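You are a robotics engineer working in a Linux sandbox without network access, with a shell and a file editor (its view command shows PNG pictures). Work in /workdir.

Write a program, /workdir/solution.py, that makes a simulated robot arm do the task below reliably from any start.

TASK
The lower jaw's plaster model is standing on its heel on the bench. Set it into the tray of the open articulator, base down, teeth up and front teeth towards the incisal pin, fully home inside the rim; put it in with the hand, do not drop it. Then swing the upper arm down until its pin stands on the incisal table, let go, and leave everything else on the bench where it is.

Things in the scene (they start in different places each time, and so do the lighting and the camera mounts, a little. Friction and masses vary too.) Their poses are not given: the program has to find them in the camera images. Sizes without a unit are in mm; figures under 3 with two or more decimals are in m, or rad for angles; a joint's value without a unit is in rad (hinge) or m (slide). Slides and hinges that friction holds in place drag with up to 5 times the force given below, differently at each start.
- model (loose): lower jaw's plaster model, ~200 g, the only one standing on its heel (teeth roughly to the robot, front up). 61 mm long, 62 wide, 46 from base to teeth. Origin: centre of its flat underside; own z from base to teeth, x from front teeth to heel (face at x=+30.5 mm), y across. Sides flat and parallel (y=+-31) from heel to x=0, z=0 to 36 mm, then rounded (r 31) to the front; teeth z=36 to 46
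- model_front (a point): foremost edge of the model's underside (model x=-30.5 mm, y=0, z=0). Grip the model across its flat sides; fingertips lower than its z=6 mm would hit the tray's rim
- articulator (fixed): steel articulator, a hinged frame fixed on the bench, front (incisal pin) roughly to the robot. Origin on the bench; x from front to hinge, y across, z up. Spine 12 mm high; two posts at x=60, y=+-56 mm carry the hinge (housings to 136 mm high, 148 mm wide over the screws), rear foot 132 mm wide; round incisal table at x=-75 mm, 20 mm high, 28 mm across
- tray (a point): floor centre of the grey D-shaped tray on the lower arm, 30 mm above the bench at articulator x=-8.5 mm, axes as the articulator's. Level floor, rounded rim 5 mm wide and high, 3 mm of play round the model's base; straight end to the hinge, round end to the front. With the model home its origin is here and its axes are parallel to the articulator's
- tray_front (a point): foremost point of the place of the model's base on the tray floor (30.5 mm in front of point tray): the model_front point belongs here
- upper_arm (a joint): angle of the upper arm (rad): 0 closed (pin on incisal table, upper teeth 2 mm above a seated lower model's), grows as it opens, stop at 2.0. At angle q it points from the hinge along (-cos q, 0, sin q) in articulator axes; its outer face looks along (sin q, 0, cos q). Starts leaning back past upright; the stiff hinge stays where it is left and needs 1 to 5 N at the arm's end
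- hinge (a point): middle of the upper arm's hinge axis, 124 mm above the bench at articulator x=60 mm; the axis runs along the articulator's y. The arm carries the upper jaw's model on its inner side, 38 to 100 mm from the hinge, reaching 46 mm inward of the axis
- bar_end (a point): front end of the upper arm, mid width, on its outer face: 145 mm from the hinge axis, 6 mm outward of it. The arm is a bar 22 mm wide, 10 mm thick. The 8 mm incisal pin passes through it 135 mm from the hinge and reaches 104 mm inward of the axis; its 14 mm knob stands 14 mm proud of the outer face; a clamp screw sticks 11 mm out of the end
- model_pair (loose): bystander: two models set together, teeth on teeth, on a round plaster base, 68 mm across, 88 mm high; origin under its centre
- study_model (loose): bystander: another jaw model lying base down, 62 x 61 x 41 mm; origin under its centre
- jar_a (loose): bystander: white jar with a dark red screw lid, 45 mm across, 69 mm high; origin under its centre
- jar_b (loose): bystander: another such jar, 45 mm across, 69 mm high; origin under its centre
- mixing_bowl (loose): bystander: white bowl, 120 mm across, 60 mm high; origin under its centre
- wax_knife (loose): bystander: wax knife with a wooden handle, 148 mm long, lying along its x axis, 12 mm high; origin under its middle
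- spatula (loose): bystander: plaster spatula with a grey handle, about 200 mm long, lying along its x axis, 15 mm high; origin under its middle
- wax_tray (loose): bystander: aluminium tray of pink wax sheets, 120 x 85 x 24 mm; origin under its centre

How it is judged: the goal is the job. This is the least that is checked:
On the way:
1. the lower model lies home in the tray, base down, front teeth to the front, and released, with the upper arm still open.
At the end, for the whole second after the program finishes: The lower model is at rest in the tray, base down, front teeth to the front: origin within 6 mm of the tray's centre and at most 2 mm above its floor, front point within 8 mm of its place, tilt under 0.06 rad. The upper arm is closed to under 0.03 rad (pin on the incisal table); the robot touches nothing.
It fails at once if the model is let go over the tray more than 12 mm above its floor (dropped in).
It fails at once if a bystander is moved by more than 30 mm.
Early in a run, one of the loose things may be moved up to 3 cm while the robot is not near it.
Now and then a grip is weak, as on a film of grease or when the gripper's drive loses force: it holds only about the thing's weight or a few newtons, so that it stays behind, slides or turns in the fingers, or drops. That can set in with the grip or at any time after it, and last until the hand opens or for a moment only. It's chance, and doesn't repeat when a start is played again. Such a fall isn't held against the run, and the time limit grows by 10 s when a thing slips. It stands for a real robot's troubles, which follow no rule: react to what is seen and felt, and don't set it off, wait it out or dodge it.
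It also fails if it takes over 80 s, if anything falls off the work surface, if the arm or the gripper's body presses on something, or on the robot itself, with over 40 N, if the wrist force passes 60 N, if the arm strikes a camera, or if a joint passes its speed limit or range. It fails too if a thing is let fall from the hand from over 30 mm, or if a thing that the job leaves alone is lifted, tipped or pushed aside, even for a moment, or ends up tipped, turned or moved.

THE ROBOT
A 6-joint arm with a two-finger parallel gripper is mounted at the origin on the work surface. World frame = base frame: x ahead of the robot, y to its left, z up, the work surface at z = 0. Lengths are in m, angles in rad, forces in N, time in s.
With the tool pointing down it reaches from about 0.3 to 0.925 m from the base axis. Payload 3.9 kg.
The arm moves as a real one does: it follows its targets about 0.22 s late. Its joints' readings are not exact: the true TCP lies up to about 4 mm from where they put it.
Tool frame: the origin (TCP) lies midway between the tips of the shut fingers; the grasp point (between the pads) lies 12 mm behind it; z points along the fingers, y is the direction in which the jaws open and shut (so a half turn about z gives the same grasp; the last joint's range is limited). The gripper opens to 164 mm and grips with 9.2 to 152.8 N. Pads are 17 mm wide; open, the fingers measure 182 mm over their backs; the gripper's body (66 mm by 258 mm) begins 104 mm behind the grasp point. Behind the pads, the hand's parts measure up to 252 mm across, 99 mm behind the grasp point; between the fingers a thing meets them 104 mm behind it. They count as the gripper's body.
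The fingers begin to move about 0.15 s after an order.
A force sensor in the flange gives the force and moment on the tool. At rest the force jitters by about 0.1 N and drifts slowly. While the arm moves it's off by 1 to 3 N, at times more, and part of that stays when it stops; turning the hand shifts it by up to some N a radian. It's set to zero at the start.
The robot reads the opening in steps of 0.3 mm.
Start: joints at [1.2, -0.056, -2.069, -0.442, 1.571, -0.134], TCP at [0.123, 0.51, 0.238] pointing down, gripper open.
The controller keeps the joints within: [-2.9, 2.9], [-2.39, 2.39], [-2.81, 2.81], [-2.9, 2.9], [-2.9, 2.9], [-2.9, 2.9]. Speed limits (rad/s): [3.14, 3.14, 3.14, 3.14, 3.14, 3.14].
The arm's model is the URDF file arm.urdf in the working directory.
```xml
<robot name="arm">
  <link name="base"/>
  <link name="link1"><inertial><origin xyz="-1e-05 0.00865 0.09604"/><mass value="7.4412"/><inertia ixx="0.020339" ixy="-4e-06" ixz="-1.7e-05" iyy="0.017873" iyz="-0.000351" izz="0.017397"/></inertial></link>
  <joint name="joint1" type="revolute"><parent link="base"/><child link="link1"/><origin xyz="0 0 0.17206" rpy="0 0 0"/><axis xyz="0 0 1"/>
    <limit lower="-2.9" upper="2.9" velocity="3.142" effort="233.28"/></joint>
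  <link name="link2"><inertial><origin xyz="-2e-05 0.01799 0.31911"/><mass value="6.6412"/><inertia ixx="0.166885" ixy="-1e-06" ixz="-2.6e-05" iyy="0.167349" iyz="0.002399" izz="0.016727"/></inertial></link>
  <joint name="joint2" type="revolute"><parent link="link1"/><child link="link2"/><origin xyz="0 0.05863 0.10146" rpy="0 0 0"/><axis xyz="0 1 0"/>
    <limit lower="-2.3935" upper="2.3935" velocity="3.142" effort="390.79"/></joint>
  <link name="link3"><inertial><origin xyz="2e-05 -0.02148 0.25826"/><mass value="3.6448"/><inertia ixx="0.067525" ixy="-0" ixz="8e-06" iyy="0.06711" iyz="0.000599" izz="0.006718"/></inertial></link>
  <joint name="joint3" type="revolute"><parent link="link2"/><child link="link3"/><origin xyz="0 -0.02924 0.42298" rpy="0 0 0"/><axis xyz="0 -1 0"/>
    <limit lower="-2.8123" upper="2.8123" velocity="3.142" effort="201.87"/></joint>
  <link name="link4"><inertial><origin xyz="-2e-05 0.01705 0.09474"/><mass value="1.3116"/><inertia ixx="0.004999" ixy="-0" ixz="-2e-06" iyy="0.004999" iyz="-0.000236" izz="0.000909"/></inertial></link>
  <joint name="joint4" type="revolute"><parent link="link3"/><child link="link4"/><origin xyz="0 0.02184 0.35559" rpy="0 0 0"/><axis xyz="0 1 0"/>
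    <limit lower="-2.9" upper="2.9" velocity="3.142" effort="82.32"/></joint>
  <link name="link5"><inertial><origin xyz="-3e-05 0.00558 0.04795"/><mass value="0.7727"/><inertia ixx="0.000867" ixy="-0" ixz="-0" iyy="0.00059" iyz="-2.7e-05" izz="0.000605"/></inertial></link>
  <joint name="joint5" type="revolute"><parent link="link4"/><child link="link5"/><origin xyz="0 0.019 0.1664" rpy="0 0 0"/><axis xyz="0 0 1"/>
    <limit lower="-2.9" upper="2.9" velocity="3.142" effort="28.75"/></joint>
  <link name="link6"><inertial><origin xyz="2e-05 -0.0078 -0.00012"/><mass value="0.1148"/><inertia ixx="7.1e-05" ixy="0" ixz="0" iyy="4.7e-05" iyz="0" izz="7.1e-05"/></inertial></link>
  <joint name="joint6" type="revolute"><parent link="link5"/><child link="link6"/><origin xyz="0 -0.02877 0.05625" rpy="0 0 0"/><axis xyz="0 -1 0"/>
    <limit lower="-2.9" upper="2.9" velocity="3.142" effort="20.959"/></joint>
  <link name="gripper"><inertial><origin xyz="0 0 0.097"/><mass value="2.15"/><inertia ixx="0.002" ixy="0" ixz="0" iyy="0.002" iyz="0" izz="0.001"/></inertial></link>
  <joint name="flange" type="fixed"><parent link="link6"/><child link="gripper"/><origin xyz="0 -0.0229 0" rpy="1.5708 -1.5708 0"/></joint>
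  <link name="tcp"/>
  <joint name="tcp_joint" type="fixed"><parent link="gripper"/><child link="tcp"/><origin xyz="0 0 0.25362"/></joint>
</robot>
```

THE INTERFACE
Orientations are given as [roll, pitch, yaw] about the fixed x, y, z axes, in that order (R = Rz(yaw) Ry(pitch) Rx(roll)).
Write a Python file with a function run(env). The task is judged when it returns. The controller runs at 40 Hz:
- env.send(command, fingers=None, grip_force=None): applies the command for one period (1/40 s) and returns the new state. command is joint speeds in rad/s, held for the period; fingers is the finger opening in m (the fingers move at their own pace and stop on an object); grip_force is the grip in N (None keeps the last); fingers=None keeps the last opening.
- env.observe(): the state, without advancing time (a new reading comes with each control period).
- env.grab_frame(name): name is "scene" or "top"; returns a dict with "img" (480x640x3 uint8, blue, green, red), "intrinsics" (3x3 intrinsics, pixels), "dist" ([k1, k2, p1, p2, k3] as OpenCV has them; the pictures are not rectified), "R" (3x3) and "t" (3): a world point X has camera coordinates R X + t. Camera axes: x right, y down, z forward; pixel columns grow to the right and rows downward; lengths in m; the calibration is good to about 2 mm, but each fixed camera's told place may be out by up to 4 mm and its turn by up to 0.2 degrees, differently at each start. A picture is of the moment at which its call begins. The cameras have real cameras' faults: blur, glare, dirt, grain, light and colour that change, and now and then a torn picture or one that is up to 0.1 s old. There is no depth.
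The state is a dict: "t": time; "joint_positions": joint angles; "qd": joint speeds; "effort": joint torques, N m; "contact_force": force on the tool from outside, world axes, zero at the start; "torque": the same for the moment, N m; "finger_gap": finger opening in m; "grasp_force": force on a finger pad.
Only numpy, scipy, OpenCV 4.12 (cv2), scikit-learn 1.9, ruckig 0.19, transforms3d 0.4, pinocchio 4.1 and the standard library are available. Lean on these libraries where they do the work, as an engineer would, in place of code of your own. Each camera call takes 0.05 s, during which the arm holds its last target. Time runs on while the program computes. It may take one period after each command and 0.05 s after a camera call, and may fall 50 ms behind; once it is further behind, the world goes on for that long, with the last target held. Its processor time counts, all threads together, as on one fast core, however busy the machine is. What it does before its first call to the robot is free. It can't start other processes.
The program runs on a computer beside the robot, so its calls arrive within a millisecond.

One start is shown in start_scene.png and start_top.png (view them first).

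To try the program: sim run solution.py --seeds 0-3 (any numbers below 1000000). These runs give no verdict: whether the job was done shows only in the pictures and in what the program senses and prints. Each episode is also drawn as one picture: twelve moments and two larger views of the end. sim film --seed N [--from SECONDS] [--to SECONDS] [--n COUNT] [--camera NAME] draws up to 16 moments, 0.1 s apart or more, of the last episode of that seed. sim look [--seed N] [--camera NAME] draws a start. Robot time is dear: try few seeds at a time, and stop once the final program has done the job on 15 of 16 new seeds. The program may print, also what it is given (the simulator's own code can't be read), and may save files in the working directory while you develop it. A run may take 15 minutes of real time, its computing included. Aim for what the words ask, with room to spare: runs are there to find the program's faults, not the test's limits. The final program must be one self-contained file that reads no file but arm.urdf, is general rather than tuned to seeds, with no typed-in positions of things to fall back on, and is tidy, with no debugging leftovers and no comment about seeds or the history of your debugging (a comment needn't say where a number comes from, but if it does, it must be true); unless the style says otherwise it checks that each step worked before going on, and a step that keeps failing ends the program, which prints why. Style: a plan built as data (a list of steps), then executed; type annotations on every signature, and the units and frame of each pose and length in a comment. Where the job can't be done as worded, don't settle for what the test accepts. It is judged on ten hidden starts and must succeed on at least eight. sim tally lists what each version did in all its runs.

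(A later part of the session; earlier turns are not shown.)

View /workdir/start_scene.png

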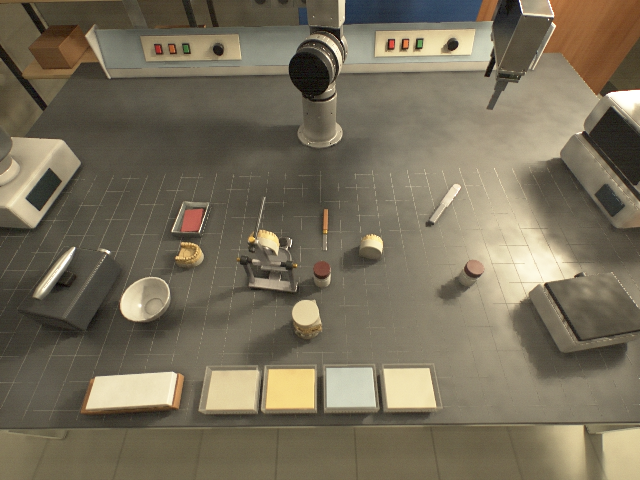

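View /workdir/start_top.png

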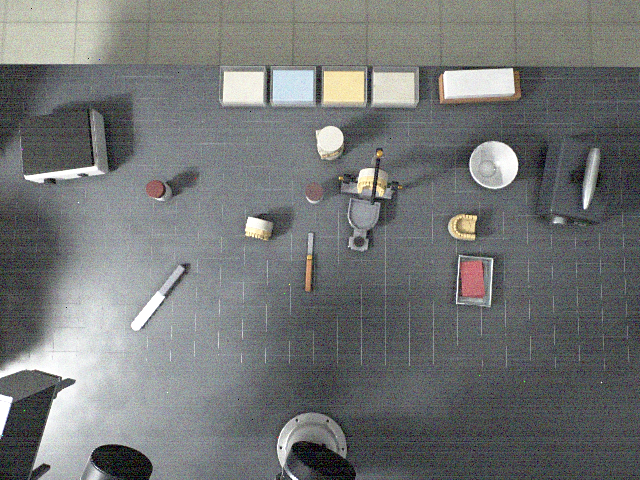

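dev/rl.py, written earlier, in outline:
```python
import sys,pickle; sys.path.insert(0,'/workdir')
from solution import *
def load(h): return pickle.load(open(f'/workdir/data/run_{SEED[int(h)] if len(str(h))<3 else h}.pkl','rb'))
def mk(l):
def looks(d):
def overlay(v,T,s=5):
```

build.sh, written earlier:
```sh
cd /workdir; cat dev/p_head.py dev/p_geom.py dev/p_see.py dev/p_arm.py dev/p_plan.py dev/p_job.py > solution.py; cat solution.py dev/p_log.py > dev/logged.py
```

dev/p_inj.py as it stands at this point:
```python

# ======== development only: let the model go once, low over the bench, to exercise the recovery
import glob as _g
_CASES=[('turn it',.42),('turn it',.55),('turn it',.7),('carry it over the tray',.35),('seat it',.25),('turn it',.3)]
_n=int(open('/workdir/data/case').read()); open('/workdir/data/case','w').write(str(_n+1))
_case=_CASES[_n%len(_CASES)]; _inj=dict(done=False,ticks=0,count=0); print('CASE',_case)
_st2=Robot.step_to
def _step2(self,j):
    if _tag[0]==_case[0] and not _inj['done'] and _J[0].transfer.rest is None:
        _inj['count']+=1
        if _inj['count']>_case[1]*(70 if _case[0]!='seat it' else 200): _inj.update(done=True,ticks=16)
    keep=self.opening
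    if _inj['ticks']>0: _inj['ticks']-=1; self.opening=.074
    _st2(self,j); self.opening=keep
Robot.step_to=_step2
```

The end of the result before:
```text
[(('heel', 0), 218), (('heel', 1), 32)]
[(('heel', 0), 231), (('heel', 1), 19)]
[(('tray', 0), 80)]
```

```bash
cd /workdir; sed -i "s/('carry it over the tray',.35),//" dev/inj.py; time sim run dev/inj.py --seeds 200-203 | cut -c1-170
```

```text
seed 200: ran (65.63 s, 2.35 s of it while the program computed)
  peaks (forces smoothed over 0.04 s; joint_speed as a share of its limit): {'wrist_N': 25.3, 'joint_speed': 0.7}
  printed:
    CASE ('turn it', 0.55)
       fit 0.88 views [1.0, 1.0] at [ 0.56  -0.157  0.028] down [ 1. -0. -0.]
      0.2 survey the bench (array([0.585, 0.173]), -0.16, 'q', 1.68, 3) dF 0.7 gap 164.0 gf 0
      1.3 choose a grip tray 30 [-0.55  0.68 -1.33  2.23 -1.8  -0.42] 0.07 [-0.12  0.5  -1.84  1.43 -1.02 -2.77]
       fit 0.86 views [0.95, 1.0] d [-2.5 27.3] rot [ 0.006  0.    -0.   ]
       fit 0.87 views [1.0, 1.0] d [ 0. -0.] rot [ 0.003  0.    -0.   ]
      1.3 reach for the model  dF 7.2 gap 90.1 gf 0
      8.3 grip it  dF 1.9 gap 61.7 gf 0
     10.8 lift it  dF 5.5 gap 61.7 gf 70
     11.5 turn it  dF 3.1 gap 62.8 gf 1
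    12.6 s: 'turn it' failed: the grip has gone weak
       fit 0.81 views [1.0, 1.0] at [ 0.575 -0.08   0.02 ] down [-0. -0. -1.]
     12.6 recover the model  dF 27.7 gap 90.1 gf 0
     17.1 choose a grip BENCH 90 [-0.27  0.31 -2.15 -0.89  1.57 -1.2 ] 0.015 [-0.35  0.47 -2.21 -1.12  1.57 -2.82]
       fit 0.78 views [0.0, 0.94] d [-0.2 -0.7] rot [0.    0.    0.016]
     17.1 reach for the model  dF 9.0 gap 90.1 gf 0
     22.0 grip it  dF 2.2 gap 61.7 gf 0
     24.9 lift it  dF 5.4 gap 61.7 gf 70
     25.3 turn it  dF 2.4 gap 61.7 gf 70
       feel 11.2 [  26.2 -304.7  -29.3] F [-4.1  0.6 11.7]
     26.7 stand it on the bench  dF 14.4 gap 90.1 gf 0
     29.7 choose a grip tray 40 [-0.06  0.52 -1.71  1.71 -1.11 -2.71] 0.045 [-0.12  0.54 -1.7   1.7  -1.12 -2.72]
       fit 0.77 views [0.24, 1.0] d [-2.2  0.9] rot [ 0.    -0.    -0.052]
     29.7 reach for the model  dF 8.3 gap 90.1 gf 0
     34.4 grip it  dF 1.8 gap 61.7 gf 0
     37.2 lift it  dF 5.2 gap 61.7 gf 70
     37.9 turn it  dF 2.3 gap 61.7 gf 70
       fit 0.79 views [0.63] d [-2.3 -2. ] rot [0.    0.016 0.006]
     38.5 check the hold  dF 2.3 gap 61.7 gf 70
     38.9 carry it over the tray  dF 3.7 gap 61.7 gf 70
       feel 50.4 [11.5 11.3  5.6] F [-3.3  0.   9.6] cop [21.  7.] off [-2.3 -2. ]
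       feel 45.4 [0.5 0.3 0.6] F [-2.2 -0.4  7.7] cop [31. 13.] off [-2.3 -2. ]
     41.9 seat it  dF 10.8 gap 61.7 gf 70
     47.7 let go  dF 8.3 gap 90.1 gf 0
       fit 0.76 views [1.0, 0.02] d [1.1 2.9] rot [0.    0.    0.024]
     49.0 check the seat  dF 6.8 gap 90.1 gf 0
       feel 132.1 [-40.2  -1.7  87.3] F [-14.7  -5.1  15.9]
     50.5 swing the upper arm down  dF 24.2 gap 0.6 gf 0
     62.3 check it is shut (array([0.585, 0.173]), -0.16, 'q', 0.045, 3) dF 5.0 gap 0.6 gf 0
    64.0 s: the model is in the tray and the articulator is shut.
    log b807cb
seed 201: ran (80.51 s, 3.21 s of it while the program computed)
  peaks (forces smoothed over 0.04 s; joint_speed as a share of its limit): {'wrist_N': 24.97, 'joint_speed': 0.7}
  printed:
    CASE ('turn it', 0.7)
       fit 0.85 views [1.0, 1.0] at [ 0.568 -0.155  0.028] down [ 1. -0. -0.]
      0.2 survey the bench (array([0.61 , 0.167]), 0.05, 'q', 1.81, 3) dF 0.7 gap 164.0 gf 0
      1.3 choose a grip tray 30 [-0.56  0.71 -1.28  2.27 -1.84  2.64] 0.045 [-0.51  0.36 -2.02  1.29 -1.78 -0.12]
       fit 0.86 views [1.0, 1.0] d [ -9.9 -19.1] rot [-0.007  0.     0.   ]
       fit 0.85 views [1.0, 1.0] d [0.1 0.1] rot [ 0.003  0.    -0.   ]
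      1.3 reach for the model  dF 8.4 gap 90.1 gf 0
      8.2 grip it  dF 2.8 gap 61.7 gf 0
     10.8 lift it  dF 5.7 gap 61.7 gf 70
     11.4 turn it  dF 3.7 gap 62.8 gf 0
    12.8 s: 'turn it' failed: the grip has gone weak
       fit 0.80 views [1.0, 1.0] at [ 0.53  -0.124  0.02 ] down [-0. -0. -1.]
     12.8 recover the model  dF 4.8 gap 90.1 gf 0
     17.2 choose a grip BENCH 115 [-0.51  0.42 -1.78 -0.24  1.78  0.46] 0.015 [-0.52  0.55 -1.78 -0.37  1.77  0.44]
       fit 0.79 views [1.0, 0.69] d [0.2 0. ] rot [0.    0.    0.007]
     17.2 reach for the model  dF 5.9 gap 90.1 gf 0
     21.9 grip it  dF 4.6 gap 61.4 gf 0
     24.8 lift it  dF 3.6 gap 61.4 gf 70
     25.2 turn it  dF 2.7 gap 61.4 gf 70
       feel 12.1 [ -62.4 -337.4  -29.5] F [-3.7  2.  16.9]
     25.9 stand it on the bench  dF 20.0 gap 90.1 gf 0
     28.9 choose a grip tray 50 [-0.1   0.8  -1.23  2.21 -1.04  0.77] 0.045 [-0.5   0.54 -1.61  1.87 -1.7  -0.16]
       fit 0.72 views [0.85, 1.0] d [2.8 0.5] rot [0.    0.    0.015]
       fit 0.79 views [1.0, 0.83] d [0.2 0.6] rot [ 0.    -0.    -0.004]
     28.9 reach for the model  dF 7.8 gap 90.1 gf 0
     39.0 grip it  dF 4.7 gap 61.4 gf 0
     41.8 lift it  dF 4.4 gap 61.4 gf 70
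     42.2 turn it  dF 2.1 gap 61.4 gf 70
       feel 12.1 [ -62.4 -337.4  -29.5] F [-4.   1.3 16.2]
     42.5 stand it on the bench  dF 17.7 gap 90.1 gf 0
     45.5 choose a grip tray 50 [-0.1   0.8  -1.23  2.21 -1.04  0.77] 0.045 [-0.5   0.54 -1.61  1.87 -1.7  -0.16]
       fit 0.72 views [0.83, 1.0] d [3.1 1.3] rot [ 0.    -0.    -0.032]
     45.5 reach for the model  dF 7.2 gap 90.1 gf 0
     50.3 grip it  dF 1.9 gap 61.4 gf 0
     53.0 lift it  dF 5.3 gap 61.4 gf 70
     53.6 turn it  dF 2.4 gap 61.4 gf 70
       fit 0.60 views [0.76] d [4.3 6.6] rot [ 0.    -0.034  0.002]
       fit 0.68 views [0.76] d [4.6 4.5] rot [-0.     0.001 -0.01 ]
     54.8 check the hold  dF 1.7 gap 61.4 gf 70
     55.2 carry it over the tray  dF 2.7 gap 61.4 gf 70
       feel 49.2 [11.6 11.1  5.9] F [-3.9 -0.  13. ] cop [16. -4.] off [4.4 5.4]
       feel 44.3 [0.6 0.1 1. ] F [-2.7  0.3  9.7] cop [ 24. -20.] off [4.4 5.4]
     58.3 seat it  dF 14.6 gap 61.4 gf 70
     64.1 let go  dF 9.8 gap 90.1 gf 0
       fit 0.70 views [0.99, 0.14] d [0.1 2.6] rot [ 0.    -0.    -0.041]
     65.4 check the seat  dF 4.9 gap 90.1 gf 0
       feel 132.1 [-32.3   5.9  88.8] F [-16.   -1.6  15.4]
     66.9 swing the upper arm down  dF 26.1 gap 0.6 gf 0
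    79.2 s: the model is in the tray and the articulator is shut.
    log 3654b8
seed 202: stopped at 80.00 s: out of time (80.0 s, 1.72 s of it while the program computed)
  peaks (forces smoothed over 0.04 s; joint_speed as a share of its limit): {'wrist_N': 13.4, 'joint_speed': 0.7}
  printed:
    CASE ('seat it', 0.25)
       fit 0.84 views [1.0, 1.0] at [ 0.543 -0.169  0.028] down [ 1. -0. -0.]
      0.2 survey the bench (array([0.565, 0.155]), 0.1, 'q', 1.805, 2) dF 0.7 gap 164.0 gf 0
      1.3 choose a grip tray 30 [-0.69  0.75 -1.27  2.33 -1.96  2.36] 0.045 [-0.57  0.33 -2.08  1.27 -1.8  -0.13]
       fit 0.82 views [0.94, 1.0] d [-16.1  14.1] rot [ 0.013 -0.    -0.   ]
       fit 0.82 views [1.0, 1.0] d [0.1 0. ] rot [-0.008  0.     0.   ]
      1.3 reach for the model  dF 7.6 gap 90.1 gf 0
      8.4 grip it  dF 1.9 gap 61.7 gf 0
     11.0 lift it  dF 0.8 gap 62.0 gf 22
    11.1 s: 'lift it' failed: the grip has gone weak
     11.1 grip it afresh  dF 1.1 gap 61.7 gf 0
     12.2 lift it  dF 3.5 gap 61.7 gf 70
     12.9 turn it  dF 5.7 gap 61.7 gf 70
       fit 0.72 views [0.82] d [-1.6  5.1] rot [-0.    -0.026 -0.002]
       fit 0.76 views [0.76] d [1.5 3.4] rot [-0.    -0.012 -0.008]
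     14.7 check the hold  dF 1.8 gap 61.7 gf 70
       fit 0.68 views [0.82] d [-1.5 -1.6] rot [-0.     0.007 -0.009]
     15.2 carry it over the tray  dF 3.6 gap 61.7 gf 70
       feel 58.1 [11.8 10.4 11.6] F [-1.2 -4.5 13.2] cop [5. 8.] off [-2.   3.6]
       feel 61.4 [ 2.9  2.8 14.9] F [ 0.4 -1.2  3.8] cop [-12. -35.] off [-2.   3.6]
       feel 61.8 [ 2.9  3.5 15.3] F [3.6 2.1 3. ] cop [7. 3.] off [-2.   3.6]
       feel 59.0 [12.7 10.4 12.5] F [ 0.2 -1.2  4.7] cop [-18.  26.] off [-2.   3.6]
       feel 61.3 [-10.1 -11.   14.8] F [ 0.3 -1.5  5.6] cop [ -2. -12.] off [-2.   3.6]
       feel 58.9 [12.7 10.4 12.4] F [ 0.6 -1.4  5.1] cop [ 5. 21.] off [-2.   3.6]
       feel 58.9 [12.7 10.5 12.4] F [ 0.  -1.5  6.2] cop [-19.  17.] off [-2.   3.6]
       feel 58.9 [12.7 10.5 12.4] F [-0.4 -1.   5.9] cop [-0. 18.] off [-2.   3.6]
       feel 58.9 [12.7 10.5 12.4] F [-0.  -2.4  5. ] cop [26. 20.] off [-2.   3.6]
     18.2 seat it  dF 14.4 gap 64.2 gf 0
    37.0 s: 'seat it' failed: the model does not go in between the rims
       feel 27.6 [-111.2 -287.9  -18.9] F [ 0.5 -0.8  6.9]
       fit 0.78 views [1.0, 1.0] at [ 0.472 -0.136  0.02 ] down [-0. -0. -1.]
     37.0 recover the model  dF 8.9 gap 90.1 gf 0
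     44.5 choose a grip tray 40 [-0.8   0.28 -2.11  1.56 -2.05 -0.45] 0.045 [-0.54  0.37 -1.94  1.55 -1.77 -0.17]
       fit 0.78 views [1.0, 1.0] d [ 0.1 -0.1] rot [0.   0.   0.02]
     44.5 reach for the model  dF 1.9 gap 90.1 gf 0
     46.5 grip it  dF 1.7 gap 61.7 gf 0
     49.4 lift it  dF 0.3 gap 62.0 gf 17
    49.4 s: 'lift it' failed: the grip has gone weak
     49.4 grip it afresh  dF 1.3 gap 61.7 gf 0
     50.5 lift it  dF 3.2 gap 61.7 gf 70
     51.1 turn it  dF 2.3 gap 61.7 gf 70
       fit 0.58 views [0.82] d [-0.9  1.3] rot [ 0.    -0.013  0.   ]
       fit 0.71 views [0.75] d [2.  0.3] rot [-0.    -0.043 -0.004]
     51.8 check the hold  dF 1.3 gap 61.7 gf 70
     52.2 carry it over the tray  dF 3.6 gap 61.7 gf 70
       feel 50.6 [11.6 11.1  5.8] F [-3.8 -0.6 10.8] cop [21. 18.] off [-2.3  3.9]
       feel 49.9 [0.8 0.1 5.2] F [-0.1  1.5  4.5] cop [ 27. -29.] off [-2.3  3.9]
       feel 50.0 [-1.6  2.6  5.3] F [0.2 0.9 3.7] cop [ 15. -12.] off [-2.3  3.9]
       feel 50.4 [-4.4  4.7  5.6] F [-2.7 -0.4  9.7] cop [-16.  11.] off [-2.3  3.9]
       feel 50.4 [-10.2 -11.    5.6] F [-4.7  0.5 13. ] cop [15. -9.] off [-2.3  3.9]
       feel 49.5 [-1.   2.9  4.7] F [2.8 0.9 3.8] cop [-6. -5.] off [-2.3  3.9]
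       feel 45.6 [1.  5.  0.8] F [-2.2 -0.6  8. ] cop [14. 23.] off [-2.3  3.9]
     55.2 seat it  dF 14.4 gap 61.7 gf 70
     69.9 let go  dF 8.0 gap 90.1 gf 0
       fit 0.72 views [0.95, 0.12] d [-1.5  3.9] rot [ 0.    -0.    -0.045]
     71.2 check the seat  dF 4.3 gap 90.1 gf 0
     72.7 swing the upper arm down  dF 14.7 gap 0.6 gf 0
    log e167a6
seed 203: ran (71.69 s, 4.54 s of it while the program computed)
  peaks (forces smoothed over 0.04 s; joint_speed as a share of its limit): {'wrist_N': 22.19, 'joint_speed': 0.7}
  printed:
    CASE ('turn it', 0.42)
       fit 0.52 views [1.0, 1.0] at [ 0.54  -0.127  0.028] down [ 1. -0. -0.]
      0.2 survey the bench (array([0.595, 0.15 ]), -0.13, 'q', 1.805, 3) dF 0.6 gap 164.0 gf 0
      1.3 choose a grip tray 50 [-0.9   0.71 -1.6   2.   -2.37 -1.04] 0.095 [-0.18  0.59 -1.58  1.93 -1.23 -2.7 ]
       fit 0.52 views [1.0, 1.0] d [23.   0.5] rot [ 0.367 -0.    -0.   ]
       fit 0.50 views [1.0, 1.0] d [ 0. -0.] rot [ 0.009  0.    -0.   ]
      1.3 reach for the model  dF 6.1 gap 90.1 gf 0
      9.3 grip it  dF 1.9 gap 61.7 gf 0
     12.0 lift it  dF 5.3 gap 61.7 gf 70
     12.6 turn it  dF 1.9 gap 62.8 gf 0
    13.5 s: 'turn it' failed: the grip has gone weak
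       fit 0.63 views [1.0, 1.0] at [ 0.587 -0.107  0.02 ] down [-0. -0. -1.]
       fit 0.63 views [1.0, 1.0] at [ 0.587 -0.107  0.02 ] down [-0. -0. -1.]
       fit 0.44 views [1.0, 1.0] at [0.461 0.028 0.028] down [ 1. -0. -0.]
       fit 0.42 views [1.0, 1.0] d [-12.   -1.6] rot [ 0.015 -0.    -0.   ]
     13.5 recover the model  dF 5.3 gap 90.1 gf 0
     18.2 choose a grip BENCH 90 [-0.3   0.34 -2.11 -0.87  1.57 -1.28] 0.015 [-0.34  0.48 -2.2  -1.11  1.57 -2.82]
       fit 0.47 views [0.0, 0.94] d [-2.3 -0.9] rot [ 0.   -0.   -0.04]
     18.2 reach for the model  dF 7.8 gap 90.1 gf 0
     24.8 grip it  dF 2.2 gap 61.7 gf 0
     27.7 lift it  dF 4.9 gap 61.7 gf 70
     28.1 turn it  dF 2.7 gap 61.7 gf 70
       feel 11.2 [  10.7 -280.4  -29.3] F [-2.9  1.2 11.2]
     29.5 stand it on the bench  dF 12.4 gap 90.1 gf 0
     32.5 choose a grip tray 50 [-0.13  0.61 -1.48  1.99 -1.23 -2.71] 0.045 [-0.17  0.63 -1.5   1.96 -1.23 -2.7 ]
       fit 0.45 views [0.0, 1.0] d [-1.9  4.8] rot [ 0.    -0.    -0.044]
       fit 0.45 views [0.0, 1.0] d [-0.4  0.1] rot [0.    0.    0.015]
     32.5 reach for the model  dF 6.6 gap 90.1 gf 0
     38.6 grip it  dF 2.5 gap 61.7 gf 0
     41.2 lift it  dF 4.4 gap 61.7 gf 70
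     41.9 turn it  dF 2.7 gap 61.7 gf 70
       fit 0.49 views [0.64] d [ 1.9 -0.2] rot [ 0.    -0.     0.005]
     42.5 check the hold  dF 1.4 gap 61.7 gf 70
     42.9 carry it over the tray  dF 3.1 gap 61.7 gf 70
       feel 48.9 [11.5 11.2  5.6] F [-4.2  0.2 11.3] cop [26.  3.] off [ 1.9 -0.2]
       feel 47.7 [0.6 0.2 4.3] F [-0.2 -2.7  3.6] cop [23. 56.] off [ 1.9 -0.2]
       feel 43.9 [-1.6 -2.6  0.6] F [-3.1 -1.1 10.7] cop [16. -8.] off [ 1.9 -0.2]
     45.8 seat it  dF 12.0 gap 61.7 gf 70
     53.5 let go  dF 10.9 gap 90.1 gf 0
       fit 0.62 views [0.96, 0.03] d [-2.4  3.2] rot [0.    0.    0.018]
     54.8 check the seat  dF 5.4 gap 90.1 gf 0
       feel 132.1 [-35.    0.6  88.8] F [-14.1  -4.6  14.2]
     56.3 swing the upper arm down  dF 23.5 gap 0.6 gf 0
     68.4 check it is shut (array([0.595, 0.15 ]), -0.13, 'q', 0.02, 3) dF 7.0 gap 0.6 gf 0
    70.1 s: the model is in the tray and the articulator is shut.
    log 9d4b5d
seed 200 drawn, picture: /workdir/pics/film_68_200.png
seed 201 drawn, picture: /workdir/pics/film_68_201.png
seed 202 drawn, picture: /workdir/pics/film_68_202.png
seed 203 drawn, picture: /workdir/pics/film_68_203.png
4 run

real	4m18.673s
user	0m0.048s
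sys	0m0.015s
```

```bash
cd /workdir; python3 dev/rl.py survey,reach,hold,seat 9d4b5d; python3 - <<'E'
import sys; sys.path.insert(0,'dev')
from rl import *
a=cv2.imread('/tmp/z.png');O=[]
for l,V in looks(load('9d4b5d')):
    if 'found' in l:
        print(l['tag'],[round(float(likeness(v,l['found'])[0,0]),2) for v in V.values()])
        if not O: O=[cv2.resize(v.image[130:330,200:480].astype(np.uint8),(840,600)) for v in V.values()]
cv2.imwrite('/tmp/z.png',np.vstack([a,np.hstack(O)]))
E
```

View /tmp/z.png

```text
survey the bench [0.72, 0.33]
reach for the model [0.78, 0.27]
reach for the model [0.77, 0.24]
recover the model [0.78, 0.47]
reach for the model [-0.05, 0.47]
reach for the model [0.0, 0.45]
reach for the model [0.0, 0.45]
check the hold [0.0, 0.49]
check the seat [0.62, 0.52]
```

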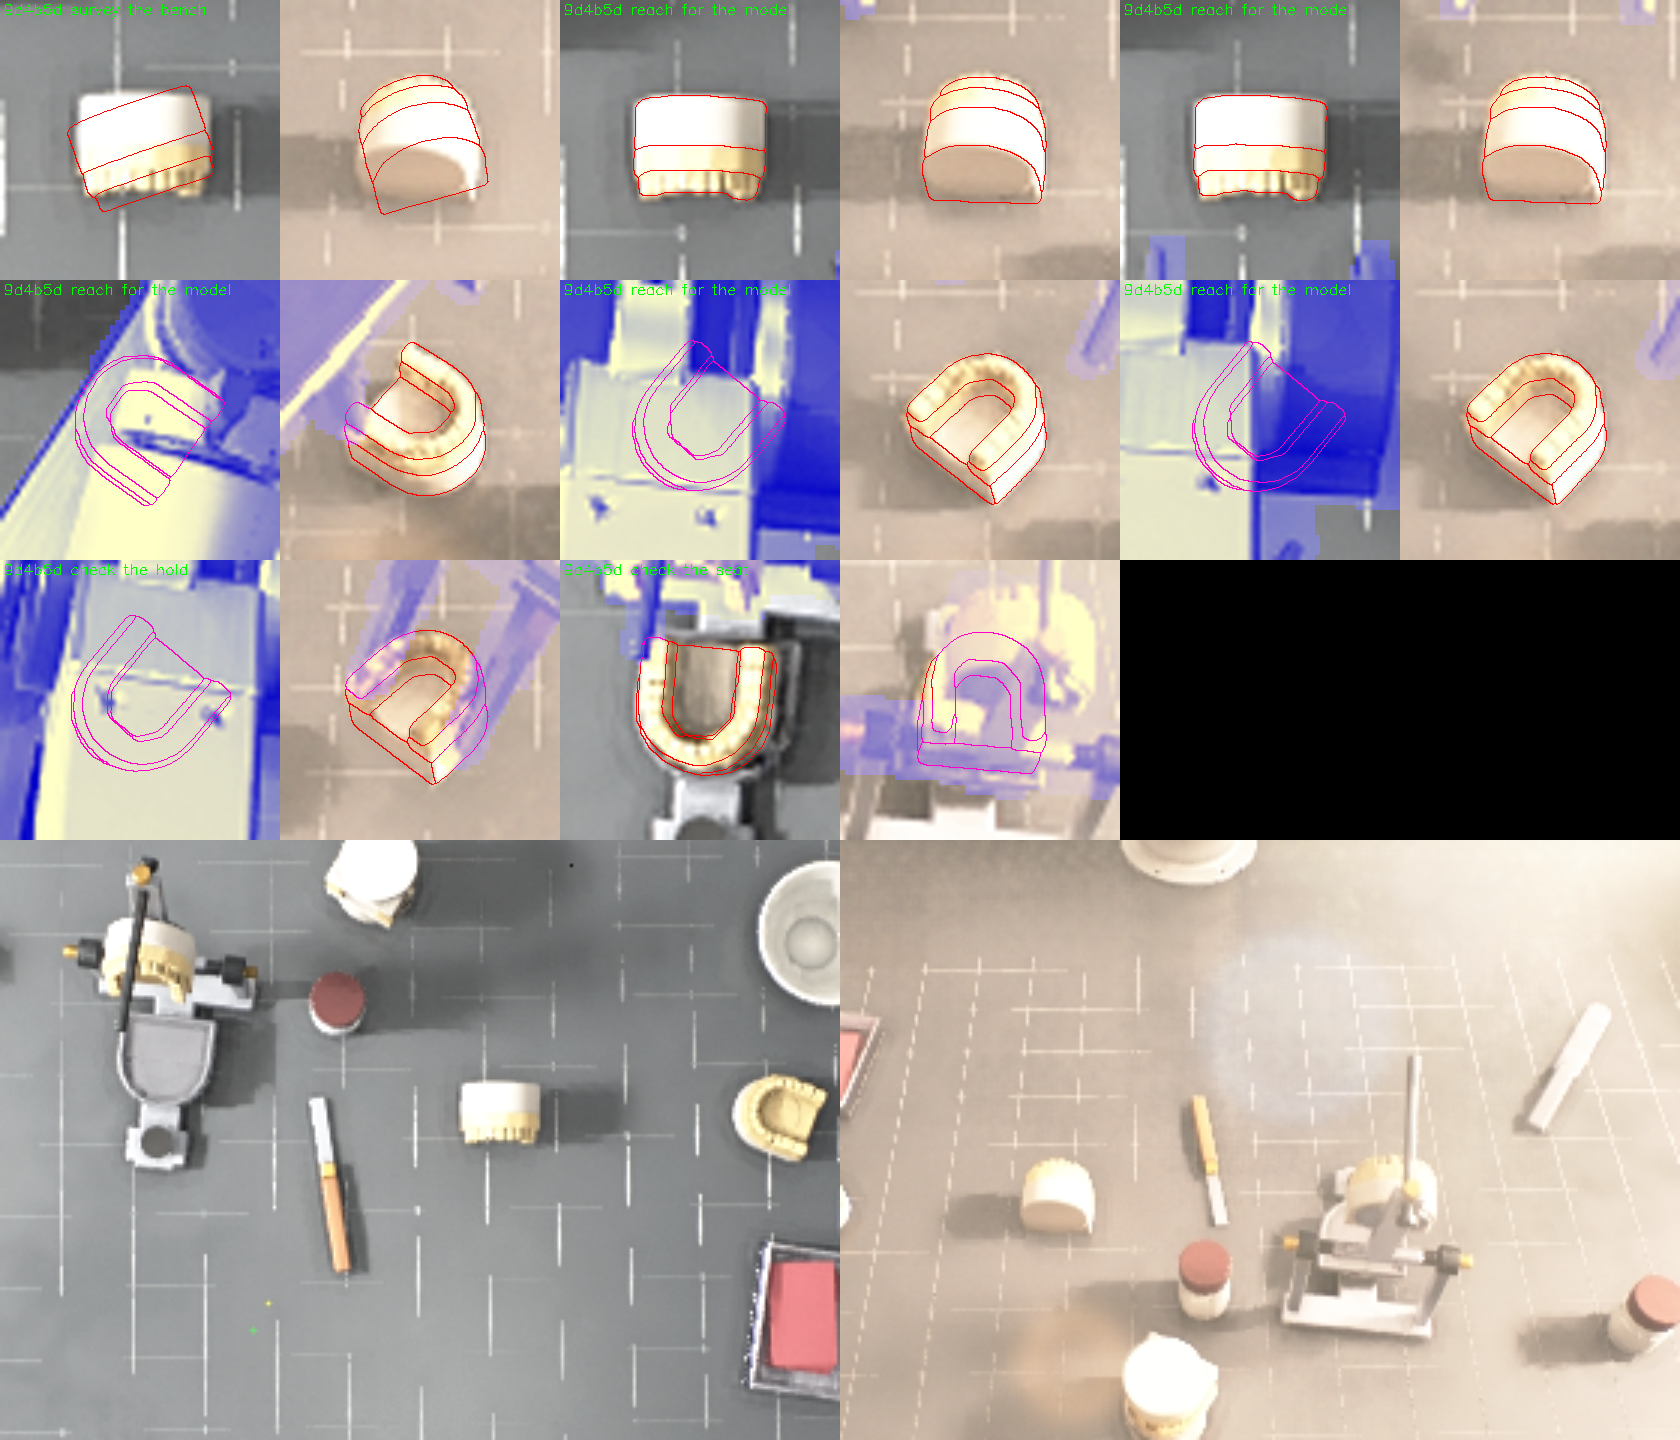

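```bash
cd /workdir; cat > dev/t12.py <<'E'
import sys,glob; sys.path.insert(0,'dev')
from rl import *
def variants(v):
    b,g,r=cv2.split(v.image);y=v.yellow
    raw=(np.minimum(r,g)-b)/(v.image.mean(-1)+40);w=np.clip((np.maximum(r,g)-235)/15,0,1)
    yield y
    yield np.maximum(y,0)
    yield np.maximum(y,0)*(1-w)+w*np.maximum(raw,0)
    yield y*(1-w)+w*raw
    yield np.maximum(y,w*raw*.5)
R=[]
for f in glob.glob('data/run_*.pkl'):
    for l,V in looks(load(f[9:15])):
        if 'found' not in l: continue
        for n,v in V.items():
            if not unhidden({n:v},l['found']): continue
            c=apply(l['found'],MODEL_CENTRE);W=[pose(c,a*EZ)@pose(-c)@l['found'] for a in (-.35,.35)];s=[]
            for y in list(variants(v)):
                v.yellow=y.astype(np.float32);s.append((likeness(v,l['found'],1).max(),max(likeness(v,w,2).max() for w in W)))
            R.append((f[9:15],l['tag'][:8],n,np.array(s)))
S=np.array([r[3] for r in R]);print(len(S))
for p in (0,2,10,50): print(p,np.percentile(S[...,0],p,axis=0).round(2),np.percentile(S[...,0]-S[...,1],p,axis=0).round(3))
for i in np.argsort(S[:,0,0])[:16]: print(*R[i][:3],S[i,:,0].round(2))
E
OMP_NUM_THREADS=1 python3 dev/t12.py
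```

```text
191
0 [0.31 0.4  0.36 0.38 0.4 ] [-0.104 -0.053 -0.049 -0.05  -0.053]
2 [0.44 0.49 0.53 0.53 0.53] [-0.017 -0.005 -0.009 -0.008  0.001]
10 [0.63 0.63 0.64 0.64 0.65] [0.028 0.03  0.028 0.027 0.031]
50 [0.78 0.79 0.77 0.77 0.79] [0.068 0.069 0.063 0.063 0.069]
9d4b5d reach fo scene [0.31 0.4  0.62 0.62 0.53]
9d4b5d reach fo scene [0.34 0.42 0.65 0.65 0.56]
9d4b5d survey t scene [0.39 0.4  0.63 0.63 0.52]
5e87fb check th top [0.41 0.4  0.36 0.38 0.4 ]
9d4b5d reach fo scene [0.45 0.54 0.69 0.69 0.63]
9d4b5d reach fo scene [0.45 0.55 0.7  0.7  0.64]
9d4b5d reach fo scene [0.49 0.56 0.73 0.73 0.67]
9d4b5d check th scene [0.5  0.51 0.52 0.51 0.51]
9d4b5d recover  scene [0.5  0.57 0.72 0.72 0.66]
94136f carry it top [0.52 0.51 0.48 0.5  0.51]
6bb19f check th scene [0.55 0.55 0.55 0.55 0.55]
5e87fb check th top [0.55 0.54 0.5  0.52 0.54]
e3c1b2 check th top [0.57 0.57 0.55 0.55 0.57]
94136f check th top [0.58 0.58 0.53 0.53 0.58]
5e87fb carry it top [0.59 0.59 0.56 0.57 0.59]
e167a6 check th top [0.6  0.61 0.59 0.58 0.61]
```

```bash
cd /workdir && cat dev/sub.py dev/build.sh && cat dev/p_head.py dev/p_geom.py dev/p_see.py
```

```bash
cd /workdir && cat dev/p_arm.py dev/p_plan.py
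```

```bash
cd /workdir && cat dev/p_job.py dev/p_log.py
```

```text
def sub(f,*pairs):
    f='/workdir/dev/'+f; s=open(f).read()
    for a,b in pairs:
        assert a in s,a
        s=s.replace(a,b)
    open(f,'w').write(s)
def between(f,a,b,new):
    f='/workdir/dev/'+f; s=open(f).read(); i=s.index(a); k=s.index(b,i)
    open(f,'w').write(s[:i]+new+s[k:])
cd /workdir; cat dev/p_head.py dev/p_geom.py dev/p_see.py dev/p_arm.py dev/p_plan.py dev/p_job.py > solution.py; cat solution.py dev/p_log.py > dev/logged.py
"""Seat a lower jaw's plaster model in an articulator's tray, then close the articulator.

Lengths are in m, angles in rad, forces in N and times in s. A pose is a 4x4 matrix; it is in the world
(robot base) frame unless its comment says otherwise.
"""
from __future__ import annotations

import itertools
from collections import Counter, deque
from dataclasses import dataclass, field
from functools import cached_property
from typing import Any, Callable, Iterable, Iterator, Sequence

import cv2
import numpy as np
import pinocchio as pin
import ruckig
from scipy import ndimage, optimize
from scipy.spatial.transform import Rotation

cv2.setNumThreads(1)

Array = np.ndarray
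EX, EY, EZ = np.eye(3)


class StepFailed(Exception):
    """A step's check showed that it did not work."""


def pose(position: Sequence[float] = (0, 0, 0), rotvec: Sequence[float] = (0, 0, 0)) -> Array:
    """Pose from a position (m) and a rotation vector (rad), both in the parent frame."""
    result = np.eye(4)
    result[:3, :3] = pin.exp3(np.array(rotvec, float))
    result[:3, 3] = position
    return result


def apply(frame: Array, points: Array) -> Array:
    """Points (m) given in `frame`, expressed in its parent frame."""
    return np.asarray(points) @ frame[:3, :3].T + frame[:3, 3]


def heading(frame: Array) -> float:
    """Angle (rad) of a frame's x axis about its parent's z axis."""
    return float(np.arctan2(frame[1, 0], frame[0, 0]))


def line(start: Array, end: Array, shares: Iterable[float]) -> list[Array]:
    """Poses those shares of the way along a straight line, with a steady turn, between two poses."""
    shift, turn = end[:3, 3] - start[:3, 3], pin.log3(start[:3, :3].T @ end[:3, :3])
    return [pose(share * shift) @ start @ pose(rotvec=share * turn) for share in shares]


# ---------------------------------------------------------------- shapes

# The model (m, model frame).
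MODEL_WIDTH = 0.062
MODEL_CENTRE = np.array([0.003, 0.0, 0.020])
WHITE_TOP, GUM_TOP, TEETH_TOP = 0.024, 0.036, 0.045

# The articulator (m, articulator frame).
TRAY = np.array([-0.0085, 0.0, 0.030])
HINGE = np.array([0.060, 0.0, 0.124])
HINGE_SCREWS = HINGE + np.outer([-0.070, 0.070], EY)
INCISAL_TABLE = np.array([-0.075, 0.0, 0.020])
RIM_HEIGHT = 0.005

# The upper arm (m, bar frame: origin at the hinge, x from the bar's end to the hinge, z outward).
CLAMP_SCREW = np.array([-0.152, 0.0, 0.001])
BAR_FACE = 0.006  # z of the outer face
KNOB_TOP, KNOB_EDGES = 0.020, (0.128, 0.142)  # z of the pin's knob; its edges' distances from the hinge

JAR_RADIUS, JAR_HEIGHT = 0.0225, 0.069


def bar_frame(angle: float) -> Array:
    """Bar frame in the articulator frame, with the upper arm open by `angle` (rad)."""
    return pose(HINGE, angle * EY)


def outline(height: float, inset: float = 0.0) -> Array:
    """The model's D-shaped outline at a height, from heel corner to heel corner (m, model frame)."""
    radius = MODEL_WIDTH / 2 - inset
    angles = np.linspace(np.pi / 2, 3 * np.pi / 2, 13)
    arc = np.c_[0.0005 + radius * np.cos(angles), radius * np.sin(angles)]
    flat = np.vstack([[0.0305, radius], arc, [0.0305, -radius]])
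    return np.c_[flat, np.full(len(flat), height)]


def horseshoe(bottom: float, top: float, insets: tuple[float, float]) -> list[Array]:
    """The band of the model between two heights and two insets, as convex pieces (m, model frame)."""
    rings = np.stack([outline(z, inset) for z in (bottom, top) for inset in insets], axis=1)
    cuts = [0, 2, 5, 9, 12, 14]
    return [rings[a:b + 1].reshape(-1, 3) for a, b in zip(cuts, cuts[1:])]


BACKGROUND, WHITE, UNDERSIDE, HEEL, TONGUE, GUM, TEETH = range(7)  # the surfaces that are told apart
WHITE_PART = np.vstack([outline(0.0), outline(WHITE_TOP)])
# Flat faces of the white part: corners, outward normal and surface.
WHITE_FACES = [(outline(0.0), -EZ, UNDERSIDE), (outline(WHITE_TOP), EZ, TONGUE),
               (WHITE_PART[WHITE_PART[:, 0] > 0.03], EX, HEEL)]
GUM_PARTS = horseshoe(WHITE_TOP, GUM_TOP, (0.0, 0.015))
TEETH_PARTS = horseshoe(GUM_TOP, TEETH_TOP, (0.003, 0.012))
MODEL_POINTS = np.vstack([WHITE_PART, *TEETH_PARTS])

# Ways the model can rest, as the model-frame direction that points down.
RESTS = {"heel": EX, "base": -EZ, "teeth": EZ, "left side": EY, "right side": -EY}


def resting(rest: str, place: Sequence[float], yaw: float) -> Array:
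    """Pose of the model resting on a level surface, its centre over `place` (m, world), turned by `yaw` (rad)."""
    tip = Rotation.align_vectors([-EZ], [RESTS[rest]])[0].as_rotvec() if rest != "teeth" else np.pi * EX
    result = pose(rotvec=yaw * EZ) @ pose(rotvec=tip)
    result[:2, 3] = np.asarray(place)[:2] - apply(result, MODEL_CENTRE)[:2]
    result[2, 3] = place[2] - apply(result, MODEL_POINTS)[:, 2].min()
    return result



CORNERS = np.array(list(itertools.product((False, True), repeat=3)))


@dataclass(frozen=True)
class Block:
    """A box that encloses some part: its frame's pose, and its lowest and highest corner (m, in that frame)."""

    frame: Array
    low: Sequence[float]
    high: Sequence[float]

    def corners(self) -> Array:
        """The eight corners (m, world)."""
        return apply(self.frame, np.where(CORNERS, self.high, self.low))

    def points(self) -> Array:
        """Points (m, world) all over its faces, at most 12 mm apart."""
        axes = [np.linspace(a, b, int((b - a) / 0.012) + 2) for a, b in zip(self.low, self.high)]
        grid = np.stack(np.meshgrid(*axes), -1).reshape(-1, 3)
        return apply(self.frame, grid[np.any((grid == self.low) | (grid == self.high), axis=1)])

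    def touches(self, points: Array, margin: float) -> bool:
        """Whether any of the world points (m, one to a column) is inside it or within `margin` (m) of it."""
        middle, half = apply(self.frame, np.add(self.high, self.low) / 2), np.subtract(self.high, self.low) / 2
        inside = abs(self.frame[:3, :3].T @ (points - middle[:, None])) < half[:, None] + margin
        return bool(inside.all(axis=0).any())


def upper_blocks(articulator: Array, angle: float) -> list[Block]:
    """The articulator's axle, bar, upper model and pin, with the upper arm open by `angle` (rad)."""
    bar = articulator @ bar_frame(angle)
    return [Block(bar, (-0.012, -0.074, -0.012), (0.012, 0.074, 0.012)),
            Block(bar, (-0.156, -0.011, -0.004), (0.0, 0.011, 0.020)),
            Block(bar, (-0.100, -0.032, -0.046), (-0.038, 0.032, 0.0)),
            Block(bar, (-0.139, -0.004, -0.104), (-0.131, 0.004, 0.0))]


def lower_blocks(articulator: Array) -> list[Block]:
    """The articulator's incisal table, its tray up to the floor, and its posts."""
    return [Block(articulator, (-0.092, -0.022, 0.0), (-0.047, 0.022, 0.020)),
            Block(articulator, (-0.047, -0.039, 0.0), (0.030, 0.039, TRAY[2])),
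            Block(articulator, (0.048, -0.066, 0.0), (0.075, 0.066, HINGE[2]))]


# ---------------------------------------------------------------- seeing

CAMERAS = ("top", "scene")
SEARCH_AREA = ((0.33, 0.85), (-0.48, 0.48))  # world x and y (m): the bench in front of the robot
PATCH = 56  # side (pixels) of the picture patch in which the model is fitted
OVERSAMPLE = 3


class View:
    """A fixed camera's picture, the median of three frames, and its calibration."""

    def __init__(self, frames: list[dict[str, Any]], shift: Array, covers: Sequence[Block] = ()) -> None:
        """`shift` (pixels) corrects the told calibration; `covers` are things that may hide the model."""
        told = frames[0]
        first, second, third = (frame["img"] for frame in frames)
        self.image = np.clip(third, np.minimum(first, second), np.maximum(first, second)).astype(np.float32)
        self.matrix, self.dist = np.array(told["intrinsics"], float), np.array(told["dist"], float)
        self.matrix[:2, 2] += shift
        self.rvec, self.tvec = cv2.Rodrigues(np.array(told["R"], float))[0], np.array(told["t"], float)
        self.position = -np.array(told["R"]).T @ self.tvec  # m, world
        coarse = cv2.resize(self.image, None, fx=1 / 8, fy=1 / 8, interpolation=cv2.INTER_AREA)
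        bench = cv2.resize(cv2.medianBlur(coarse.astype(np.uint8), 13).astype(np.float32), self.image.shape[1::-1])
        blue, green, red = cv2.split(self.image / (bench + 1))
        self.light = (blue + green + red) / 3  # 1 on the bench
        self.yellow = (np.minimum(red, 1.15 * green) - blue) / (self.light + 0.3)  # 0 on grey things
        self.red = (red - green - abs(green - blue)) / (self.light + 0.3)  # above 0 only on red things
        hidden = np.zeros(self.light.shape, np.uint8)
        for block in covers:
            fill(hidden, self.project(block.corners()), 1)
        self.open = 1 - cv2.dilate(hidden, np.ones((3, 3))).astype(np.float32)  # 1 where no cover is

    def project(self, points: Array) -> Array:
        """Pixels (column, row) of world points (m)."""
        flat = np.ascontiguousarray(points, float).reshape(-1, 3)
        pixels = cv2.projectPoints(flat, self.rvec, self.tvec, self.matrix, self.dist)[0]
        return pixels.reshape(*np.shape(points)[:-1], 2)

    def unproject(self, pixels: Array, height: float) -> Array:
        """World points (m) at a height above the bench that show at `pixels`."""
        flat = cv2.undistortPoints(np.array(pixels, float).reshape(-1, 1, 2), self.matrix, self.dist)[:, 0]
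        rays = np.c_[flat, np.ones(len(flat))] @ cv2.Rodrigues(self.rvec)[0]
        return self.position + rays * ((height - self.position[2]) / rays[:, 2:])


def sample(image: Array, pixels: Array) -> Array:
    """Interpolated values of a one-channel picture at pixels (column, row)."""
    return ndimage.map_coordinates(image, [pixels[..., 1], pixels[..., 0]], order=1, mode="nearest")


def spots(image: Array, size: float) -> Array:
    """Response to bright spots of about `size` pixels' radius."""
    return cv2.GaussianBlur(image, (0, 0), size / 1.6) - cv2.GaussianBlur(image, (0, 0), size * 1.4)


def peaks(response: Array, floor: float) -> Array:
    """Local maxima above `floor`, strongest first, as (column, row, value) to a fraction of a pixel."""
    inner = response[1:-1, 1:-1]
    rows, columns = np.add(np.nonzero((inner > floor) & (inner == cv2.dilate(inner, np.ones((5, 5))))), 1)
    top = response[rows, columns]

    def vertex(before: Array, after: Array) -> Array:
        return 0.5 * (before - after) / np.minimum(before + after - 2 * top, -1e-9)

    found = np.c_[columns + vertex(response[rows, columns - 1], response[rows, columns + 1]),
                  rows + vertex(response[rows - 1, columns], response[rows + 1, columns]), top]
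    return found[np.argsort(-top)]


def in_search_area(points: Array) -> Array:
    """Which of the world points (m) lie over the searched part of the bench."""
    low, high = np.transpose(SEARCH_AREA)
    return np.all((points[:, :2] > low) & (points[:, :2] < high), axis=1)


def brass_spots(view: View) -> Array:
    """Small yellow spots on the bench, as (column, row, strength), the strongest having strength 1."""
    found = peaks(spots(view.yellow, 2.0), 0.003)
    found = found[in_search_area(view.unproject(found[:, :2], HINGE[2]))][:150]
    return found / [1, 1, found[0, 2]]


def nearest(found: Array, pixels: Array) -> tuple[Array, Array]:
    """For each pixel the best match among `found` spots (column, row), and the match's quality, 0 to 1."""
    distance = np.linalg.norm(pixels[..., None, :] - found[:, :2], axis=-1)
    quality = np.sqrt(found[:, 2]) * np.exp(-0.5 * (distance / 3.0) ** 2)
    return found[quality.argmax(-1), :2], quality.max(-1)


def find_articulator(views: dict[str, View]) -> tuple[Array, dict[str, Array]]:
    """The articulator's pose, from its two brass hinge screws and its dark incisal table.

    Also gives the shift (pixels) of each camera's picture that makes the cameras agree on that pose.
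    """
    brass = {name: brass_spots(view) for name, view in views.items()}
    top = views["top"]
    dark = peaks(spots(-np.log(top.light + 0.05), 5.0), 0.003)
    dark = dark[in_search_area(top.unproject(dark[:, :2], INCISAL_TABLE[2]))]
    dark[:, 2] /= dark[0, 2]

    def matches(frame: Array) -> list[tuple[str, Array, Array, Array]]:
        wanted = [(name, HINGE_SCREWS, brass[name]) for name in views] + [("top", INCISAL_TABLE[None], dark)]
        return [(name, points, *nearest(found, views[name].project(apply(frame, points))))
                for name, points, found in wanted]

    guesses = []
    for name, view in views.items():
        screws = view.unproject(brass[name][:50, :2], HINGE[2])
        spans = screws[None] - screws[:, None]
        lengths = np.linalg.norm(spans, axis=-1)
        paired = (abs(lengths - np.ptp(HINGE_SCREWS[:, 1])) < 0.008) & (spans[..., 1] > 0.6 * lengths)
        for right, left in zip(*np.nonzero(paired)):
            yaw = np.arctan2(-spans[right, left, 0], spans[right, left, 1])
            guesses.append(pose((screws[right] + screws[left]) / 2, yaw * EZ) @ pose(-HINGE))
    scores = [sum(quality.sum() for *_, quality in matches(guess)) for guess in guesses]
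    if not guesses or max(scores) < 1.8:
        raise StepFailed("the articulator is not to be seen")
    guess = guesses[int(np.argmax(scores))]
    seen = [(name, points[quality > 0.08], pixels[quality > 0.08])
            for name, points, pixels, quality in matches(guess) if quality.max() > 0.08]

    def unpack(values: Array) -> tuple[Array, dict[str, Array]]:
        return pose([*values[:2], 0], values[2] * EZ), dict(zip(views, values[3:].reshape(-1, 2)))

    def misfit(values: Array) -> Array:
        frame, shifts = unpack(values)
        errors = [views[name].project(apply(frame, points)) + shifts[name] - pixels for name, points, pixels in seen]
        return np.concatenate([*(error.ravel() / 0.4 for error in errors), values[3:] / 1.5])

    start = np.r_[guess[:2, 3], heading(guess), np.zeros(2 * len(views))]
    return unpack(optimize.least_squares(misfit, start, loss="soft_l1", x_scale="jac").x)


def find_arm_angle(views: dict[str, View], articulator: Array) -> float:
    """The upper arm's angle (rad), from the brass clamp screw at its end."""
    angles = np.arange(-0.05, 2.08, 0.005)
    track = np.array([apply(articulator @ bar_frame(angle), CLAMP_SCREW) for angle in angles])
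    votes = np.zeros(len(angles))
    for view in views.values():
        response = spots(view.yellow, 2.5)
        screws = sample(response, view.project(apply(articulator, HINGE_SCREWS))).max()
        votes += np.sqrt(np.maximum(sample(response, view.project(track)), 0) / max(screws, 1e-3))
    return float(angles[votes.argmax()])


def fill(canvas: Array, pixels: Array, value: int) -> None:
    """Paint the convex hull of some pixels."""
    cv2.fillConvexPoly(canvas, cv2.convexHull(np.round(pixels * 16).astype(np.int32)), value, cv2.LINE_8, 4)


def draw_model(view: View, model: Array, corner: Array) -> Array:
    """How much of each pixel each surface of the model covers, in the patch with that upper left pixel."""
    eye = apply(np.linalg.inv(model), view.position)
    white = [(WHITE_PART, WHITE)] + [(face, surface) for face, normal, surface in WHITE_FACES if (eye - face[0]) @ normal > 0]
    yellow = [(part, GUM) for part in GUM_PARTS] + [(part, TEETH) for part in TEETH_PARTS]
    parts = white + yellow if eye[2] > WHITE_TOP else yellow[::-1] + white
    pixels = view.project(apply(model, np.vstack([points for points, _ in parts])))
    pixels = (pixels - corner + 0.5) * OVERSAMPLE - 0.5
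    canvas = np.zeros((PATCH * OVERSAMPLE,) * 2, np.uint8)
    for hull, (_, surface) in zip(np.split(pixels, np.cumsum([len(points) for points, _ in parts])), parts):
        fill(canvas, hull, surface)
    layers = [cv2.resize(cv2.compare(canvas, surface, cv2.CMP_EQ), (PATCH, PATCH), interpolation=cv2.INTER_AREA)
              for surface in range(TEETH + 1)]
    return cv2.GaussianBlur(np.dstack(layers).astype(np.float32) / 255, (5, 5), 0.6)


def patch_corner(view: View, model: Array) -> Array:
    """Upper left pixel of the patch centred on the model."""
    return np.round(view.project(apply(model, MODEL_CENTRE))).astype(int) - PATCH // 2


def crop(image: Array, corner: Array, size: int = PATCH) -> Array:
    """The square part of a picture with that upper left pixel; the border is repeated beyond the picture."""
    return cv2.getRectSubPix(image, (size, size), tuple((corner + (size - 1) / 2).tolist()))


def unhidden(views: dict[str, View], model: Array) -> list[View]:
    """The views that show a good part of the model at that pose."""
    def share(view: View) -> float:
        corner = patch_corner(view, model)
        return np.average(crop(view.open, corner), weights=1.000001 - draw_model(view, model, corner)[..., BACKGROUND])

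    return [view for view in views.values() if share(view) > 0.45]


def likeness(view: View, model: Array, reach: int = 0) -> Array:
    """Correlation, -1 to 1, of the drawn model with the picture, for shifts of up to `reach` pixels each way."""
    corner = patch_corner(view, model)
    cover = draw_model(view, model, corner)
    mask = cv2.dilate((cover[..., BACKGROUND] < 0.5).astype(np.float32), np.ones((9, 9))) * crop(view.open, corner)
    up = model[2, :3]  # the light comes from above
    shades = np.float32([0, 1 - 0.5 * abs(up[2]), 0.65 - 0.35 * up[2], 0.65 + 0.35 * up[0], 0.4, 0.85 - 0.3 * abs(up[2]), 0.85])
    total = 0
    for image, drawn in ((view.light, cover @ shades), (view.yellow, cover[..., GUM] + cover[..., TEETH])):
        window = crop(image, corner - reach, PATCH + 2 * reach)
        score = cv2.matchTemplate(window, np.ascontiguousarray(drawn), cv2.TM_CCOEFF_NORMED, mask=mask)
        total = total + np.nan_to_num(score, posinf=0, neginf=0) / 2
    return total


@dataclass(frozen=True)
class Sighting:
    """A pose of the model and its correlation, -1 to 1, with the pictures."""

    model: Array
    score: float


def slide(views: Sequence[View], model: Array, radius: float) -> Sighting:
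    """The best match of the model when moved level by up to `radius` (m) along world x and y."""
    steps = np.arange(-radius, radius + 1e-6, 0.002)
    moves = np.stack(np.meshgrid(steps, steps, [0.0]), -1).reshape(-1, 3)
    centre = apply(model, MODEL_CENTRE)
    scores = []
    for view in views:
        shifts = view.project(centre + moves) - view.project(centre)
        reach = int(abs(shifts).max()) + 1
        scores.append(sample(likeness(view, model, reach), shifts + reach))
    score = np.mean(scores, axis=0)
    return Sighting(pose(moves[score.argmax()]) @ model, float(score.max()))


def refine(views: Sequence[View], model: Array, freedoms: Array) -> Sighting:
    """The model's pose after fitting its drawn edges to the pictures.

    Each row of `freedoms` is a way it may move, at the size to be expected: a translation (m) and a rotation
    (rad) about its centre, in world axes. The surfaces' colours are taken from the picture, place by place.
    """
    centre = apply(model, MODEL_CENTRE)

    def moved(amounts: Array) -> Array:
        twist = amounts @ freedoms
        return pose(centre + twist[:3], twist[3:]) @ pose(-centre) @ model

    patches = [(view, corner, crop(view.image, corner), crop(view.open, corner))
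               for view in views for corner in [patch_corner(view, model)]]
    probes = np.diag(0.0007 / np.linalg.norm(freedoms * [1, 1, 1, 0.025, 0.025, 0.025], axis=1))
    amounts = np.zeros(len(freedoms))
    for _ in range(10):
        rows, errors = [np.eye(len(amounts))], [-amounts]
        for view, corner, image, mask in patches:
            cover = draw_model(view, moved(amounts), corner)
            colours = []
            for pure in np.moveaxis(cover, -1, 0) ** 4 * mask + 1e-6:
                colours.append(cv2.GaussianBlur(image * pure[..., None], (0, 0), 2.5)
                               / cv2.GaussianBlur(pure, (0, 0), 2.5)[..., None])
            edge = (cover.max(-1) < 0.97) & (mask > 0)
            if edge.sum() < 30:
                continue
            colours = np.stack(colours, axis=2)[edge]
            error = image[edge] - np.einsum("ps,psc->pc", cover[edge], colours)
            slopes = [np.einsum("ps,psc->pc", (draw_model(view, moved(amounts + probe), corner)
                                               - draw_model(view, moved(amounts - probe), corner))[edge], colours)
                      / (2 * probe.max()) for probe in probes]
            size = np.linalg.norm(error, axis=1, keepdims=True)
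            weight = 0.25 / np.hypot(np.median(size) + 1, size)
            rows.append(np.stack([(slope * weight).ravel() for slope in slopes], axis=1))
            errors.append((error * weight).ravel())
        step = np.linalg.lstsq(np.vstack(rows), np.concatenate(errors), rcond=None)[0]
        amounts += 1.5 * step
        if np.all(abs(step) < 0.07 * probes.diagonal()):
            break
    return Sighting(moved(amounts), float(np.mean([likeness(view, moved(amounts)) for view in views])))


LEVEL = np.diag([0.01, 0.01, 0, 0, 0, 0.3])[[0, 1, 5]]  # freedoms of a model that rests on a level surface


def find_model(views: dict[str, View], guesses: Iterable[Array], radius: float, freedoms: Array = LEVEL) -> Sighting:
    """The model's best fitting pose, starting from guessed poses that may be off by `radius` (m) sideways."""
    rough = [(slide(usable, guess, radius), usable) for guess in guesses if (usable := unhidden(views, guess))]
    rough.sort(key=lambda hit: -hit[0].score)
    fitted = [refine(usable, hit.model, freedoms) for hit, usable in rough[:4] if hit.score > rough[0][0].score - 0.08]
    return max(fitted, key=lambda hit: hit.score, default=Sighting(np.eye(4), 0.0))


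def yellow_places(views: dict[str, View]) -> list[Array]:
    """Places (m, world) on the bench where either camera sees a yellow patch as large as a row of teeth."""
    places: list[Array] = []
    for view in views.values():
        found = peaks(spots(view.yellow, 7.0) * view.open, 0.002)
        points = view.unproject(found[:, :2], 0.035) * [1, 1, 0]
        for point in points[in_search_area(points)][:6]:
            if all(np.linalg.norm(point - place) > 0.03 for place in places):
                places.append(point)
    return places


def find_jars(views: dict[str, View]) -> list[Block]:
    """The jars: red discs on which both cameras agree at the height of a lid."""
    top, scene = views["top"], views["scene"]
    from_top, from_scene = (spots(np.maximum(view.red, 0), 7.0) for view in (top, scene))
    lids = top.unproject(peaks(from_top, 0.15 * from_top.max())[:, :2], JAR_HEIGHT)
    lids = lids[in_search_area(lids) & (sample(from_scene, scene.project(lids)) > 0.04)]
    return [Block(pose(lid), (-JAR_RADIUS, -JAR_RADIUS, -JAR_HEIGHT), (JAR_RADIUS, JAR_RADIUS, 0.0)) for lid in lids]
```

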